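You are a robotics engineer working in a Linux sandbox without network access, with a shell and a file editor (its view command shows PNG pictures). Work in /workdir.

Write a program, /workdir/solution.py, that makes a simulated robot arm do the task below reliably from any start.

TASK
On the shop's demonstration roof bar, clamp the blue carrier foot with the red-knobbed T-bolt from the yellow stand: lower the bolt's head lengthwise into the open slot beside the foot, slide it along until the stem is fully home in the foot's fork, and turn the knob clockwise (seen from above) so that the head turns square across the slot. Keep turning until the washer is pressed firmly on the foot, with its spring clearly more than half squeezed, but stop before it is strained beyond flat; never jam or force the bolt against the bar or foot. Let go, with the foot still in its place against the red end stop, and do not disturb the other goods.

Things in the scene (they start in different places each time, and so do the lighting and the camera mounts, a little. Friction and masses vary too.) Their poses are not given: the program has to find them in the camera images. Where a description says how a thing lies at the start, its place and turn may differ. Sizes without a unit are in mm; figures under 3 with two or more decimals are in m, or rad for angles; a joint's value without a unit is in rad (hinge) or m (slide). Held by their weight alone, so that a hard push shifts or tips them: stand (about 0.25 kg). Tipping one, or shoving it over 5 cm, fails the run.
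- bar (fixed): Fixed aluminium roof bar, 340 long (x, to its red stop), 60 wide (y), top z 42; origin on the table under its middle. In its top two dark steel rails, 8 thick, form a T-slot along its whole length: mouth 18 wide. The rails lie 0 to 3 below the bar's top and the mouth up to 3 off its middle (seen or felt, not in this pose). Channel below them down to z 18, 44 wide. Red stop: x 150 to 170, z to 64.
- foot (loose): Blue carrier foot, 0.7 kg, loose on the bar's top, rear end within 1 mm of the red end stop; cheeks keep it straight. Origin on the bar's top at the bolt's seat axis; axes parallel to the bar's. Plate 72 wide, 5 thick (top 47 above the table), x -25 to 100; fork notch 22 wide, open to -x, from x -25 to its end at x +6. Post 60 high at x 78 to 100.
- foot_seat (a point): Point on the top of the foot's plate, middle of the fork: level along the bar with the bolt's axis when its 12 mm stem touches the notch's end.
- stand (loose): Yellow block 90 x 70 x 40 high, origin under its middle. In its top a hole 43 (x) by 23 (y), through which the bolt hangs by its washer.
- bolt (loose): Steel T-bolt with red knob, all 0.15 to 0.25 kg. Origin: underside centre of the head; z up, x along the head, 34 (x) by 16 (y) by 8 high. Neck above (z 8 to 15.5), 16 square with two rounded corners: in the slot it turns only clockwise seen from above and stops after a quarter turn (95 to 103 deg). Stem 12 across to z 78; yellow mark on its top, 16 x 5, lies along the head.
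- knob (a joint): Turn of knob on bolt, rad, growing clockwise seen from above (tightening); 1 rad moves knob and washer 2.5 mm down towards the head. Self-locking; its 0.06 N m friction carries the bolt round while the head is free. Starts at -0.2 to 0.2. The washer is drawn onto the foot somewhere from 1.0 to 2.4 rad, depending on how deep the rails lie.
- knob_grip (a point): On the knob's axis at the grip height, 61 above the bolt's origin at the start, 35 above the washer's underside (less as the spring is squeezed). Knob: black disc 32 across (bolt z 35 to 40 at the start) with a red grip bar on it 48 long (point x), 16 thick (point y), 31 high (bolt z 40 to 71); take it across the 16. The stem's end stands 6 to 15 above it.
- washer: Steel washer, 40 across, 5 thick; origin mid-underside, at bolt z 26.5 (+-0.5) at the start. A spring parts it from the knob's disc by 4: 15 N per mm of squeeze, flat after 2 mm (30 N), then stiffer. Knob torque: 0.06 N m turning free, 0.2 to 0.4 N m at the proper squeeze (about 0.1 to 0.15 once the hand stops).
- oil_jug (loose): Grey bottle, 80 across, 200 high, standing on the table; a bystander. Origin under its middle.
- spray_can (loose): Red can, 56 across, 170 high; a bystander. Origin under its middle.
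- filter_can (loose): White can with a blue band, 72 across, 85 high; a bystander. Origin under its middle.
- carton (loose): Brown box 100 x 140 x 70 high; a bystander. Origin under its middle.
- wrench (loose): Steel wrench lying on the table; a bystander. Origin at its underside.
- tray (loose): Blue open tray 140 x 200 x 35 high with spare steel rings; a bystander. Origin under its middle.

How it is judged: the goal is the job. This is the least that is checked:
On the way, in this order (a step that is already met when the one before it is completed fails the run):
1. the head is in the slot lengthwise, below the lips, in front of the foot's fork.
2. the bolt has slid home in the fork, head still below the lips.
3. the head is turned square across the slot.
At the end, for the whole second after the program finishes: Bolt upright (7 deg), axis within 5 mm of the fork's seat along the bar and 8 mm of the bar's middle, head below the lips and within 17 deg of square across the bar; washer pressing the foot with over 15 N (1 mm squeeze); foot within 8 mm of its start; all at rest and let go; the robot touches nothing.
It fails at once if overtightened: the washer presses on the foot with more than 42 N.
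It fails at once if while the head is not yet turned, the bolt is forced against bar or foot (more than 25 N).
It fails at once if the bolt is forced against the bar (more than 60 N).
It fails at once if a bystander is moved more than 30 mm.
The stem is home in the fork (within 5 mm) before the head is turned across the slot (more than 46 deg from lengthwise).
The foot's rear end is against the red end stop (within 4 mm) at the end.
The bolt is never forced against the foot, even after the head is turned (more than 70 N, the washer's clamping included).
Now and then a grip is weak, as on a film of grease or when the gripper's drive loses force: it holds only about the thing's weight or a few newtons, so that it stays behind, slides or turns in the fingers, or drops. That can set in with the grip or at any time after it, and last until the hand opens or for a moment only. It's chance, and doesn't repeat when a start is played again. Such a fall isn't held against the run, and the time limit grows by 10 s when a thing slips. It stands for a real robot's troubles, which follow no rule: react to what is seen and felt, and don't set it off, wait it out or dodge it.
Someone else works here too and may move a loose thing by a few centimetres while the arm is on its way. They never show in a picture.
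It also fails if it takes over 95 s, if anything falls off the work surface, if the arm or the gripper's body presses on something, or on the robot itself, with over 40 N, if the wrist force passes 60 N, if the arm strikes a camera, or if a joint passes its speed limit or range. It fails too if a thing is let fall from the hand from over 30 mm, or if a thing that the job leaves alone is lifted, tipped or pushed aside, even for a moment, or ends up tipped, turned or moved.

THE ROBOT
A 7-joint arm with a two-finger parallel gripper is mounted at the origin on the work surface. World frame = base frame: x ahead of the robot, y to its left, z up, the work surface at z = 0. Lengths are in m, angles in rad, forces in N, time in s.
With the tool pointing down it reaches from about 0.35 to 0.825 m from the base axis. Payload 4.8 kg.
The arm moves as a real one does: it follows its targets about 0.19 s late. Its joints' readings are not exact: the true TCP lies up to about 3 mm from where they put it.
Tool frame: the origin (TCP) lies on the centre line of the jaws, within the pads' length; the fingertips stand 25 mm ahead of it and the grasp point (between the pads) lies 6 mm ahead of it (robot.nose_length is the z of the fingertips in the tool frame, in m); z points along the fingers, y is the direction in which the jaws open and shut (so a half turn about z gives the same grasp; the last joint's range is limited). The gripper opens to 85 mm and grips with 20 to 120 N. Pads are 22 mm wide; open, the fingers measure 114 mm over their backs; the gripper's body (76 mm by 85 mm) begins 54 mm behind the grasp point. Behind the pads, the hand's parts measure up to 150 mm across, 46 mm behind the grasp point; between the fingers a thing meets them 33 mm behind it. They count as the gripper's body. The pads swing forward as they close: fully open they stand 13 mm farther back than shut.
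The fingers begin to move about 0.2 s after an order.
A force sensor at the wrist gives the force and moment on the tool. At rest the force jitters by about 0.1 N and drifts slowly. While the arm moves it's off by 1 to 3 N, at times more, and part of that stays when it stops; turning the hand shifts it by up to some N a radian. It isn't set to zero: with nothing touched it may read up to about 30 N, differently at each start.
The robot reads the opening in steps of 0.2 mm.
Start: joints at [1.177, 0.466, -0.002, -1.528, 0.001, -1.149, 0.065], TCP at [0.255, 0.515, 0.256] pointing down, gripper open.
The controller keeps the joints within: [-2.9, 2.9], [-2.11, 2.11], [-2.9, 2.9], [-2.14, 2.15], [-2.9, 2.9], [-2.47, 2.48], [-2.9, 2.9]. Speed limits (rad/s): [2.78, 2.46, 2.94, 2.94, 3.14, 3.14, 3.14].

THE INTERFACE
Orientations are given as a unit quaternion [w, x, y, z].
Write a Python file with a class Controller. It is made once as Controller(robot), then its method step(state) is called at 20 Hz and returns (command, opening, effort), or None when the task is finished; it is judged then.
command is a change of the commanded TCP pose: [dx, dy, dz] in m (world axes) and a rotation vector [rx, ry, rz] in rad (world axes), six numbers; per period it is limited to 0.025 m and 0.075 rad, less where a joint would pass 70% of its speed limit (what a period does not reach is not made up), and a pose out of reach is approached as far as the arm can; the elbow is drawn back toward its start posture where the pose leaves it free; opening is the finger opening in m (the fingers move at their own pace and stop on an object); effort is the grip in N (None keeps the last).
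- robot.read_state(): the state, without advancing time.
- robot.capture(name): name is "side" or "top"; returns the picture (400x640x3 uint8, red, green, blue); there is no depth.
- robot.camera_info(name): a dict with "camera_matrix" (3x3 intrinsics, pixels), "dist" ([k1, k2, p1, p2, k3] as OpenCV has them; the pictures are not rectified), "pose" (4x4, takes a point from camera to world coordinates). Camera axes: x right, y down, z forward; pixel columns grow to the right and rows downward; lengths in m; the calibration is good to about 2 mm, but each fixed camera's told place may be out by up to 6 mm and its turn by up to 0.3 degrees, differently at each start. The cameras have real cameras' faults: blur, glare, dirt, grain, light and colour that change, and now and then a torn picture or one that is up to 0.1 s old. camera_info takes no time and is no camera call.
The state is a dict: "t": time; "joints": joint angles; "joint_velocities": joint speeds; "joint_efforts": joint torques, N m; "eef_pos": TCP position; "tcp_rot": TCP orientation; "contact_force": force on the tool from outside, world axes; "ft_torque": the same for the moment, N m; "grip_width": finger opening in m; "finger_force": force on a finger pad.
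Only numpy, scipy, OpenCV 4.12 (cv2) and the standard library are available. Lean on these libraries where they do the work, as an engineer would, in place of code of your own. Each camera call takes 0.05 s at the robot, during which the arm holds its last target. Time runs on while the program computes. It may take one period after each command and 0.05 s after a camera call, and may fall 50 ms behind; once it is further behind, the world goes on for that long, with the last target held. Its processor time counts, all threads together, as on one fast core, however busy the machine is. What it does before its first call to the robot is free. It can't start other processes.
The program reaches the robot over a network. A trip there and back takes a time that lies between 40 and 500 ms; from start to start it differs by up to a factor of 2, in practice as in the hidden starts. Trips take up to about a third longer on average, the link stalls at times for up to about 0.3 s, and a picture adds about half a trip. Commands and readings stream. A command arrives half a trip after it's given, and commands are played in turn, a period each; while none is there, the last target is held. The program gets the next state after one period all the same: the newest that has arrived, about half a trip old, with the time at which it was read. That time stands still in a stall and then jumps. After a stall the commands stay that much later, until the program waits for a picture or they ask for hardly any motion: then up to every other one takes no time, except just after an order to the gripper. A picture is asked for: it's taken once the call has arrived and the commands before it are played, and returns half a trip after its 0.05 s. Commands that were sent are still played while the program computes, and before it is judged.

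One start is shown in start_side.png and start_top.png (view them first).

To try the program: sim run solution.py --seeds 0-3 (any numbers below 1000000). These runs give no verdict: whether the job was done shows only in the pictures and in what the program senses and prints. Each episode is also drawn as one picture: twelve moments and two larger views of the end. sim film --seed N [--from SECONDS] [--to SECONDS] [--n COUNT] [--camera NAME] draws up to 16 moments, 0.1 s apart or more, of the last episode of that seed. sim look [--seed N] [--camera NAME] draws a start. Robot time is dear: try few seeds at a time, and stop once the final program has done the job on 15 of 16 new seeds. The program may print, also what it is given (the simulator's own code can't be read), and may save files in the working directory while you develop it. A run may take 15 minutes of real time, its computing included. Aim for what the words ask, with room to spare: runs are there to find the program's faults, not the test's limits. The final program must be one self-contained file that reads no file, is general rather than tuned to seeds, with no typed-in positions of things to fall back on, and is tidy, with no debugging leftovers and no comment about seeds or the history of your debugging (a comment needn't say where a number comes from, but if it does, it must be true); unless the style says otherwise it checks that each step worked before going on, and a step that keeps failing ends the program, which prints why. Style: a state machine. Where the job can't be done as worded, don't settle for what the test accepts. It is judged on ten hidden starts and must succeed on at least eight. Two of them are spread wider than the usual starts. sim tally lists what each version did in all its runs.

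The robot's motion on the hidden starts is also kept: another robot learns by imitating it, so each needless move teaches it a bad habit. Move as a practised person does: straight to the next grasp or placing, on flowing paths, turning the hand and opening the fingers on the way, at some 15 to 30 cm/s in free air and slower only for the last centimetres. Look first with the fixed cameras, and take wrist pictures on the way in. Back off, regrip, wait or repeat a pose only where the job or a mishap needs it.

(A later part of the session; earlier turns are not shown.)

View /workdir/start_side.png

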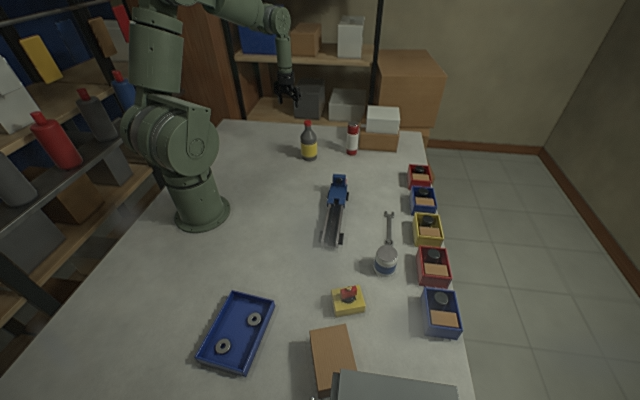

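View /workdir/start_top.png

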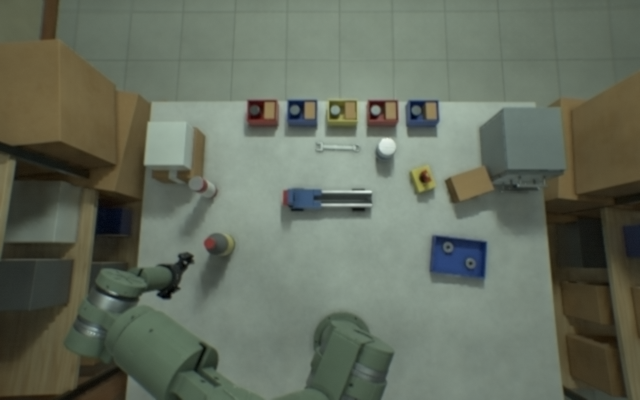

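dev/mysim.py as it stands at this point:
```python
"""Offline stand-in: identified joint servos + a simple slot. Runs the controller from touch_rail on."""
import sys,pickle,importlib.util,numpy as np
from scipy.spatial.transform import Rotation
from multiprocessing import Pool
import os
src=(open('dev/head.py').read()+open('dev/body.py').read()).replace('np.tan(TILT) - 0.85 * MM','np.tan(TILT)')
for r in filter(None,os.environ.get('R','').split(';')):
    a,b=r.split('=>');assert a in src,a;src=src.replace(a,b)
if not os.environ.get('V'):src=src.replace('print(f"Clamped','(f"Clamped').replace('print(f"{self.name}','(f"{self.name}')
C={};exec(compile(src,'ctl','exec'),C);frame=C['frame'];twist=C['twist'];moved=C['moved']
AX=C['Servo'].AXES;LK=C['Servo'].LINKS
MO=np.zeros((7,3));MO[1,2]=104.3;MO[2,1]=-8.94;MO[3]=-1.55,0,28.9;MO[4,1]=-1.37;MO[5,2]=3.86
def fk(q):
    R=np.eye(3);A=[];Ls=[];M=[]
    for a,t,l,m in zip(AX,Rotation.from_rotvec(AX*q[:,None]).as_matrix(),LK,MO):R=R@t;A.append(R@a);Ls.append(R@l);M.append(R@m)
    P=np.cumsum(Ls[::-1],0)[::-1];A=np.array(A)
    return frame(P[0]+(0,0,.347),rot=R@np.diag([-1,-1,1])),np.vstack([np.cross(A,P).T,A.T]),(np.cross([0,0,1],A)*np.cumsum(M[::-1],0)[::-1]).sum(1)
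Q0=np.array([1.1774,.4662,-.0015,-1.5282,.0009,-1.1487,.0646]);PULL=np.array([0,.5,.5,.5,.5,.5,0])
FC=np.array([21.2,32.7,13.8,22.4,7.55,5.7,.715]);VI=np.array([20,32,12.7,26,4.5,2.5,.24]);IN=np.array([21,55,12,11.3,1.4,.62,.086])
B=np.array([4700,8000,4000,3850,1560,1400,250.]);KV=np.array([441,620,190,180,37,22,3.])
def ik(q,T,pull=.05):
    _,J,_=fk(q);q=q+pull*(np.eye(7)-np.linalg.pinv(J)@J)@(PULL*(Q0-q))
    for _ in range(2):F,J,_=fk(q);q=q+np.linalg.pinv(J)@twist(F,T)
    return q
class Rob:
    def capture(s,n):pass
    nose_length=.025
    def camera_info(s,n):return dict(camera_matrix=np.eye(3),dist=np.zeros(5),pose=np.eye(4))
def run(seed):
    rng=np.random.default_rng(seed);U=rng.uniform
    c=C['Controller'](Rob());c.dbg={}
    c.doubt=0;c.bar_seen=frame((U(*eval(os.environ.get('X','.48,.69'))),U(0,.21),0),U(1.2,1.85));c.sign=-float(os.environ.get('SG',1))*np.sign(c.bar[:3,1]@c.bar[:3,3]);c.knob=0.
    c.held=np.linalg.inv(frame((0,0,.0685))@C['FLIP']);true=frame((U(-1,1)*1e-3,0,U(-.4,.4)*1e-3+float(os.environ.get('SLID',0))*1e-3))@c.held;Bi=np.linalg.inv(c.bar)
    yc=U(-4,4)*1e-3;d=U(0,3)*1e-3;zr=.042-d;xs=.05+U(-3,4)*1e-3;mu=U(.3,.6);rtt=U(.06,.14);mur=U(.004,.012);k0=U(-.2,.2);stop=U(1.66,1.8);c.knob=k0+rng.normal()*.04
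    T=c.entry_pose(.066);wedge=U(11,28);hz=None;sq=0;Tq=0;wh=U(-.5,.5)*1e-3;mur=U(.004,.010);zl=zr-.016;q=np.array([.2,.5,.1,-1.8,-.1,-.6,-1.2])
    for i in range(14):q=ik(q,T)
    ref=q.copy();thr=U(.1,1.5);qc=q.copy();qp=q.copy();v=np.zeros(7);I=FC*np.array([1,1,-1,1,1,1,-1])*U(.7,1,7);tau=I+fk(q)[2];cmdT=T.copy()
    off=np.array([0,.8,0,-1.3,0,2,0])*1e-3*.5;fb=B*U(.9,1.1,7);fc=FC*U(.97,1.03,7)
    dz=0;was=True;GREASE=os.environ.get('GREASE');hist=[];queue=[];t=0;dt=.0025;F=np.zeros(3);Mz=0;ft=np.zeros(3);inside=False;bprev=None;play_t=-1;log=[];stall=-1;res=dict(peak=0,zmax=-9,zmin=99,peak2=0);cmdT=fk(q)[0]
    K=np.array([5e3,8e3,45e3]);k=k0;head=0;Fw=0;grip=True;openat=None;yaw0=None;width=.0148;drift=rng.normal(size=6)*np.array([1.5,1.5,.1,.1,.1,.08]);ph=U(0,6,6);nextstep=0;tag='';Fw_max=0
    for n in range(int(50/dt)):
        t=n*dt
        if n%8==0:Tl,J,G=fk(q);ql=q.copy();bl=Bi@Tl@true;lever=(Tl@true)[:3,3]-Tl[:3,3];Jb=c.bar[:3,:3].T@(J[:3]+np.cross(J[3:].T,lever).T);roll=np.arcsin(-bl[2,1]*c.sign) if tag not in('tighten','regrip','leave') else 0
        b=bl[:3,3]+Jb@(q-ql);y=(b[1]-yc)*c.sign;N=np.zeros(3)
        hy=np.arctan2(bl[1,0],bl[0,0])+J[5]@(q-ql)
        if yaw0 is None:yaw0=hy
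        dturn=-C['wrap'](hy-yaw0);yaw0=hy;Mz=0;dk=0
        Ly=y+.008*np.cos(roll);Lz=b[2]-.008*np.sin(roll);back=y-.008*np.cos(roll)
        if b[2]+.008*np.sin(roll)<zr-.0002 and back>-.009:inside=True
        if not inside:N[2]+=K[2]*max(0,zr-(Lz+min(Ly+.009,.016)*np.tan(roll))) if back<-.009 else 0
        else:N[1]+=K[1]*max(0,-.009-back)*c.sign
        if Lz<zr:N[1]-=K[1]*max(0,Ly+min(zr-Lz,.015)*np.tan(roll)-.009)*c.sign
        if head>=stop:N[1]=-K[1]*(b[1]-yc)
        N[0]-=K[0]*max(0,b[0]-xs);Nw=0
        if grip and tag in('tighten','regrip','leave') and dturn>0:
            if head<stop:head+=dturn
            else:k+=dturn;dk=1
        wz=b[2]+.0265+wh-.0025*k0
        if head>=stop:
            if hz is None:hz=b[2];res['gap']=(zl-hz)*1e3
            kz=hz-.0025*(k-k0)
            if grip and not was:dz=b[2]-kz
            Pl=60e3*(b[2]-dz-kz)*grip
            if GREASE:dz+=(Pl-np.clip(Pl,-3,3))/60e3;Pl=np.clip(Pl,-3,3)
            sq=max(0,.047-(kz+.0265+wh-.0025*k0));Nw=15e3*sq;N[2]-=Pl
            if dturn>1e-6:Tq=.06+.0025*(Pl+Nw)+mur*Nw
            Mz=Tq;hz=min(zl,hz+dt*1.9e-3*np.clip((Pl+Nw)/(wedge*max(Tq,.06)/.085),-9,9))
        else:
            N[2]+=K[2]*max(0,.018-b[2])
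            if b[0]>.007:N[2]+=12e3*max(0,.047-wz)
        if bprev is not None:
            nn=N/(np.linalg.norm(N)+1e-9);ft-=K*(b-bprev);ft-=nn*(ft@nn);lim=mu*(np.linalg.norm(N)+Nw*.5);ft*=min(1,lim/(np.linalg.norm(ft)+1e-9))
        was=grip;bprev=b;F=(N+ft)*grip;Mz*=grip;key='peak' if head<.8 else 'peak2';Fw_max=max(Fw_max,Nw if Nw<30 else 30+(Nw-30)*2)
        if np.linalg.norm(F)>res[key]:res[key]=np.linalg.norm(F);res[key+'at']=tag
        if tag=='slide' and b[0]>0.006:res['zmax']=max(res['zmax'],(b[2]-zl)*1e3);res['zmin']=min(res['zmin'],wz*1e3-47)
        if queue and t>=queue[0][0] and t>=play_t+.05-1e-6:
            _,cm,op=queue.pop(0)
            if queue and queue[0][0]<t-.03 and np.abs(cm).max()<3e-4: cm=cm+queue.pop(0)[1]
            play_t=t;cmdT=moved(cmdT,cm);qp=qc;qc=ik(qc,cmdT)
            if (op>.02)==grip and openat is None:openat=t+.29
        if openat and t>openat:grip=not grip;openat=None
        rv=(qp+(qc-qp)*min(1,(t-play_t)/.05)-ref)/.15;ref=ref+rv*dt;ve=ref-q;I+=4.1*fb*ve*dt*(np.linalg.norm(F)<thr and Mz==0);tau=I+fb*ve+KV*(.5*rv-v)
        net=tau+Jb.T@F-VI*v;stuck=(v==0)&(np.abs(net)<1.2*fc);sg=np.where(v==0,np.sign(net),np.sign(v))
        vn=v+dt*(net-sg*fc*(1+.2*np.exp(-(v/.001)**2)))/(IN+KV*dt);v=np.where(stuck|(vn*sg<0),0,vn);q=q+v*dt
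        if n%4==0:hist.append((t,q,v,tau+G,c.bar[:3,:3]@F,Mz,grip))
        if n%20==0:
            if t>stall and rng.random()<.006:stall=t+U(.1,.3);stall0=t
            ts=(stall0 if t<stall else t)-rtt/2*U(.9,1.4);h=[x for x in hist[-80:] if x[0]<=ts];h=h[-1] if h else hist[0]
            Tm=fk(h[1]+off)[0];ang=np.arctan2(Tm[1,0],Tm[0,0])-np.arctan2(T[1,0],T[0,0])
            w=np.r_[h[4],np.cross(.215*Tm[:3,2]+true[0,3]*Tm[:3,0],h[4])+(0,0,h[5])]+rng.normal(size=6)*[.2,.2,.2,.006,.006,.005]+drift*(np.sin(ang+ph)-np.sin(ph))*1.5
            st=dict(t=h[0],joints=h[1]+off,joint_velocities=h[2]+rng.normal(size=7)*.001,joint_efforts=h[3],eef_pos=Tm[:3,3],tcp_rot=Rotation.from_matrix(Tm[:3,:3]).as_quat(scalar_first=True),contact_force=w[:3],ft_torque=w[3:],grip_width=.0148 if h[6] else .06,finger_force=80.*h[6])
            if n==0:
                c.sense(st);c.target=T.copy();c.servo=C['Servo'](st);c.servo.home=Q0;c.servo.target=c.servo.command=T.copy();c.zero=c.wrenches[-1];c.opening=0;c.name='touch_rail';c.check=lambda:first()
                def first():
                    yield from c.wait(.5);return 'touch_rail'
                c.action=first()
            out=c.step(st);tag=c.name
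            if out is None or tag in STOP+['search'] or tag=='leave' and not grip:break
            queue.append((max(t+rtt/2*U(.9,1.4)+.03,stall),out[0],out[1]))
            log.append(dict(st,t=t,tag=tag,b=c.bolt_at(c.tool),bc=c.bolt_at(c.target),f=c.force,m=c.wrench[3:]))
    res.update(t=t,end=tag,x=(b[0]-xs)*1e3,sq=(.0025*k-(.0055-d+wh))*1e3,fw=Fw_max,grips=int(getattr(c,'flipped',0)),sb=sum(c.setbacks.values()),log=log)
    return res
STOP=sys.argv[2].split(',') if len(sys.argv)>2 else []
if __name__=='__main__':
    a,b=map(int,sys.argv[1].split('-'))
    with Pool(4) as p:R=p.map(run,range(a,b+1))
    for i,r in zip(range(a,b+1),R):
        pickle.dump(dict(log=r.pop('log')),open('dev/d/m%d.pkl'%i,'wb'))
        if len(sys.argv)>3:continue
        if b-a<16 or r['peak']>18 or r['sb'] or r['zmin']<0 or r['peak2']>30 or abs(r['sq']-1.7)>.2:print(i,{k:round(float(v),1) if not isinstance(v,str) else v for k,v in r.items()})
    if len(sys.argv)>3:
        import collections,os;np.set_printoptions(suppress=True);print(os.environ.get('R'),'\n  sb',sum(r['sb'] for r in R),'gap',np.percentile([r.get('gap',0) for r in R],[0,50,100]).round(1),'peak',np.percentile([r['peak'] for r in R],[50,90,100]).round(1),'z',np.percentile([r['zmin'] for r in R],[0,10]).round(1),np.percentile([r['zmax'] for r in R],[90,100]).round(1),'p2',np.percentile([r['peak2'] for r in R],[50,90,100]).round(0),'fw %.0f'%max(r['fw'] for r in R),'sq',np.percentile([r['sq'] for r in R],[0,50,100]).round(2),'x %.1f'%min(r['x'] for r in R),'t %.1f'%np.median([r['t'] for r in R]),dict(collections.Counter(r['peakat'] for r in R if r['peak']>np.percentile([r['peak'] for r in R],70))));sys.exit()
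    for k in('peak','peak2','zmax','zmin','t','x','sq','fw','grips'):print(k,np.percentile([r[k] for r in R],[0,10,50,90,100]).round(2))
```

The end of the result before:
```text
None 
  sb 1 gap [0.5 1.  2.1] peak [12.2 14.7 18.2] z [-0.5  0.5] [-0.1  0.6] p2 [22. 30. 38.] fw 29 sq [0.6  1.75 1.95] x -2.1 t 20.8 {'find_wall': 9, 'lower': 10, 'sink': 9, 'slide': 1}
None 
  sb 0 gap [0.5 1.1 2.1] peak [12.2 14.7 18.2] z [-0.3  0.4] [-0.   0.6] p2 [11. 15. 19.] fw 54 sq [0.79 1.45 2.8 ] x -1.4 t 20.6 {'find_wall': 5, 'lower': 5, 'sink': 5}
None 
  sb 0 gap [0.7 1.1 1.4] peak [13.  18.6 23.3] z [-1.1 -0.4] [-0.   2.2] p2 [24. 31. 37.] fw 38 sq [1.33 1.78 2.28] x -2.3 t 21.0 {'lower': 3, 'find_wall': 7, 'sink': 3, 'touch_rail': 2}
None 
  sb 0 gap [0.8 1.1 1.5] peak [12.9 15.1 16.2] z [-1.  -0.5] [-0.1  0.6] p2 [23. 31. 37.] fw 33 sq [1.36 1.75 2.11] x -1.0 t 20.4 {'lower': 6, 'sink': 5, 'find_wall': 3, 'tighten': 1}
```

```bash
cd /workdir; export OMP_NUM_THREADS=1; sed -i "s/abs(r\['sq'\]-1.7)>.2/abs(r['sq']-1.75)>.3/; s/ or r\['zmin'\]<0//; s/ or r\['peak2'\]>30//" dev/mysim.py; sed -i "s/    res.update(t=t,/    res.update(wedge=wedge,play=(.0055-d-.0025*k0+wh)*1e3,true=(stop+(.0055-d+wh)\/.0025-k0)*10,cl=str(np.round([c.clamp.landing,c.clamp.foreseen,c.clamp.slope,c.turned],2)) if hasattr(c,'clamp') else '',why=str(dict(c.setbacks)),t=t,/" dev/mysim.py; python3 dev/mysim.py 0-95 none | grep '{'; echo; GREASE=1 python3 dev/mysim.py 0-47 none | grep '{' | sed "s/{.*'gap'/ /" 
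```

```text
27 {'peak': 10.4, 'zmax': -1.9, 'zmin': 2.3, 'peak2': 31.2, 'peakat': 'sink', 'peak2at': 'tighten', 'gap': 1.2, 'wedge': 16.1, 'play': 5.6, 'true': 40.4, 'cl': '[3.93 4.05 0.31 4.65]', 'why': '{}', 't': 24.6, 'end': 'leave', 'x': 0.6, 'sq': 1.4, 'fw': 21.3, 'grips': 1.0, 'sb': 0.0}
35 {'peak': 18.2, 'zmax': -1.4, 'zmin': 1.5, 'peak2': 22.3, 'peakat': 'sink', 'peak2at': 'leave', 'gap': 1.0, 'wedge': 11.0, 'play': 4.0, 'true': 34.1, 'cl': '[3.41 3.16 0.27 4.14]', 'why': '{}', 't': 20.4, 'end': 'leave', 'x': 2.4, 'sq': 1.8, 'fw': 26.8, 'grips': 0.0, 'sb': 0.0}
42 {'peak': 11.5, 'zmax': -0.2, 'zmin': 0.5, 'peak2': 17.9, 'peakat': 'sink', 'peak2at': 'tighten', 'gap': 2.1, 'wedge': 18.5, 'play': 2.5, 'true': 27.6, 'cl': '[1.98 2.53 0.15 2.99]', 'why': "{'it does not come to an end': 1}", 't': 40.6, 'end': 'tighten', 'x': 0.7, 'sq': 0.6, 'fw': 11.7, 'grips': 0.0, 'sb': 1.0}

0  : 1.0, 'wedge': 23.4, 'play': 3.9, 'true': 33.2, 'cl': '[3.16 3.36 0.36 3.89]', 'why': '{}', 't': 21.7, 'end': 'leave', 'x': 1.7, 'sq': 1.4, 'fw': 20.5, 'grips': 0.0, 'sb': 0.0}
1  : 1.3, 'wedge': 16.2, 'play': 2.9, 'true': 28.8, 'cl': '[2.63 2.72 0.21 3.36]', 'why': '{}', 't': 19.6, 'end': 'leave', 'x': -0.2, 'sq': 1.1, 'fw': 17.1, 'grips': 0.0, 'sb': 0.0}
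3  : 1.1, 'wedge': 23.5, 'play': 4.5, 'true': 35.2, 'cl': '[3.32 3.13 0.24 4.04]', 'why': '{}', 't': 19.9, 'end': 'leave', 'x': 0.4, 'sq': 1.3, 'fw': 18.8, 'grips': 0.0, 'sb': 0.0}
4  : 0.8, 'wedge': 27.7, 'play': 3.0, 'true': 29.2, 'cl': '[2.72 2.85 0.36 3.44]', 'why': '{}', 't': 19.8, 'end': 'leave', 'x': 2.3, 'sq': 1.3, 'fw': 19.6, 'grips': 0.0, 'sb': 0.0}
5  : 1.0, 'wedge': 26.3, 'play': 4.9, 'true': 36.7, 'cl': '[3.53 3.17 0.27 4.26]', 'why': '{}', 't': 24.3, 'end': 'leave', 'x': -0.3, 'sq': 1.4, 'fw': 20.7, 'grips': 1.0, 'sb': 0.0}
6  : 1.0, 'wedge': 25.1, 'play': 3.4, 'true': 30.3, 'cl': '[2.73 3.04 0.19 3.57]', 'why': '{}', 't': 19.7, 'end': 'leave', 'x': 1.1, 'sq': 1.3, 'fw': 19.8, 'grips': 0.0, 'sb': 0.0}
8  : 1.0, 'wedge': 24.8, 'play': 4.4, 'true': 34.3, 'cl': '[3.23 3.4  0.27 3.92]', 'why': '{}', 't': 19.7, 'end': 'leave', 'x': -0.4, 'sq': 1.2, 'fw': 18.6, 'grips': 0.0, 'sb': 0.0}
9  : 1.1, 'wedge': 27.7, 'play': 3.6, 'true': 31.2, 'cl': '[2.87 2.86 0.26 3.59]', 'why': '{}', 't': 20.9, 'end': 'leave', 'x': 1.0, 'sq': 1.1, 'fw': 19.6, 'grips': 0.0, 'sb': 0.0}
10  : 0.9, 'wedge': 25.1, 'play': 4.0, 'true': 33.5, 'cl': '[3.21 3.01 0.24 3.93]', 'why': '{}', 't': 21.2, 'end': 'leave', 'x': 2.1, 'sq': 1.4, 'fw': 20.8, 'grips': 0.0, 'sb': 0.0}
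12  : 1.3, 'wedge': 18.1, 'play': 3.4, 'true': 30.4, 'cl': '[2.71 2.9  0.25 3.43]', 'why': '{}', 't': 18.7, 'end': 'leave', 'x': 1.9, 'sq': 0.9, 'fw': 15.6, 'grips': 0.0, 'sb': 0.0}
13  : 1.3, 'wedge': 24.9, 'play': 3.3, 'true': 29.7, 'cl': '[2.58 2.74 0.29 3.31]', 'why': '{}', 't': 19.9, 'end': 'leave', 'x': 2.1, 'sq': 0.8, 'fw': 18.0, 'grips': 0.0, 'sb': 0.0}
14  : 1.1, 'wedge': 17.8, 'play': 3.7, 'true': 32.1, 'cl': '[3.05 2.95 0.21 3.77]', 'why': '{}', 't': 20.6, 'end': 'leave', 'x': 2.2, 'sq': 1.4, 'fw': 20.3, 'grips': 0.0, 'sb': 0.0}
16  : 1.0, 'wedge': 27.3, 'play': 3.2, 'true': 29.5, 'cl': '[2.68 2.73 0.3  3.4 ]', 'why': '{}', 't': 20.2, 'end': 'leave', 'x': 1.4, 'sq': 1.1, 'fw': 18.5, 'grips': 0.0, 'sb': 0.0}
18  : 1.1, 'wedge': 27.1, 'play': 2.9, 'true': 29.3, 'cl': '[2.5  3.06 0.23 3.51]', 'why': '{}', 't': 21.7, 'end': 'leave', 'x': 1.7, 'sq': 1.4, 'fw': 21.5, 'grips': 0.0, 'sb': 0.0}
19  : 1.2, 'wedge': 23.1, 'play': 3.3, 'true': 30.5, 'cl': '[2.75 2.82 0.27 3.48]', 'why': '{}', 't': 20.9, 'end': 'leave', 'x': 1.8, 'sq': 1.0, 'fw': 17.6, 'grips': 0.0, 'sb': 0.0}
21  : 1.0, 'wedge': 25.5, 'play': 4.3, 'true': 35.0, 'cl': '[3.32 3.29 0.22 4.05]', 'why': '{}', 't': 20.6, 'end': 'leave', 'x': 1.7, 'sq': 1.3, 'fw': 20.1, 'grips': 0.0, 'sb': 0.0}
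22  : 1.2, 'wedge': 14.7, 'play': 3.7, 'true': 32.0, 'cl': '[3.05 2.92 0.23 3.77]', 'why': '{}', 't': 21.7, 'end': 'leave', 'x': 0.5, 'sq': 1.4, 'fw': 20.3, 'grips': 0.0, 'sb': 0.0}
24  : 1.1, 'wedge': 24.6, 'play': 3.1, 'true': 30.2, 'cl': '[2.7  2.78 0.2  3.46]', 'why': '{}', 't': 20.2, 'end': 'leave', 'x': 0.8, 'sq': 1.0, 'fw': 18.1, 'grips': 0.0, 'sb': 0.0}
25  : 1.2, 'wedge': 13.5, 'play': 2.2, 'true': 25.7, 'cl': '[2.21 2.53 0.24 3.07]', 'why': '{}', 't': 19.8, 'end': 'leave', 'x': 1.1, 'sq': 1.2, 'fw': 17.5, 'grips': 0.0, 'sb': 0.0}
28  : 1.1, 'wedge': 27.4, 'play': 2.4, 'true': 27.3, 'cl': '[2.39 2.53 0.24 3.12]', 'why': '{}', 't': 20.4, 'end': 'leave', 'x': 2.0, 'sq': 0.9, 'fw': 18.6, 'grips': 0.0, 'sb': 0.0}
32  : 1.2, 'wedge': 17.9, 'play': 2.6, 'true': 27.9, 'cl': '[2.46 2.68 0.23 3.19]', 'why': '{}', 't': 20.3, 'end': 'leave', 'x': 0.9, 'sq': 0.9, 'fw': 16.2, 'grips': 0.0, 'sb': 0.0}
34  : 1.2, 'wedge': 25.8, 'play': 3.2, 'true': 30.4, 'cl': '[2.69 2.71 0.35 3.42]', 'why': '{}', 't': 21.2, 'end': 'leave', 'x': 1.4, 'sq': 0.9, 'fw': 20.0, 'grips': 0.0, 'sb': 0.0}
35  : 1.0, 'wedge': 11.0, 'play': 4.0, 'true': 34.1, 'cl': '[3.4  3.16 0.27 4.13]', 'why': '{}', 't': 20.4, 'end': 'leave', 'x': 2.3, 'sq': 1.8, 'fw': 26.6, 'grips': 0.0, 'sb': 0.0}
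42  : 2.1, 'wedge': 18.5, 'play': 2.5, 'true': 27.6, 'cl': '[3.17 2.53 0.28 3.9 ]', 'why': '{}', 't': 24.9, 'end': 'leave', 'x': -1.0, 'sq': 2.8, 'fw': 54.0, 'grips': 0.0, 'sb': 0.0}
44  : 1.1, 'wedge': 23.2, 'play': 4.6, 'true': 36.4, 'cl': '[3.49 3.53 0.33 4.22]', 'why': '{}', 't': 20.7, 'end': 'leave', 'x': 0.0, 'sq': 1.4, 'fw': 21.3, 'grips': 0.0, 'sb': 0.0}
46  : 1.2, 'wedge': 23.4, 'play': 3.9, 'true': 33.3, 'cl': '[3.07 3.13 0.19 3.84]', 'why': '{}', 't': 20.1, 'end': 'leave', 'x': 0.6, 'sq': 1.2, 'fw': 18.4, 'grips': 0.0, 'sb': 0.0}
```

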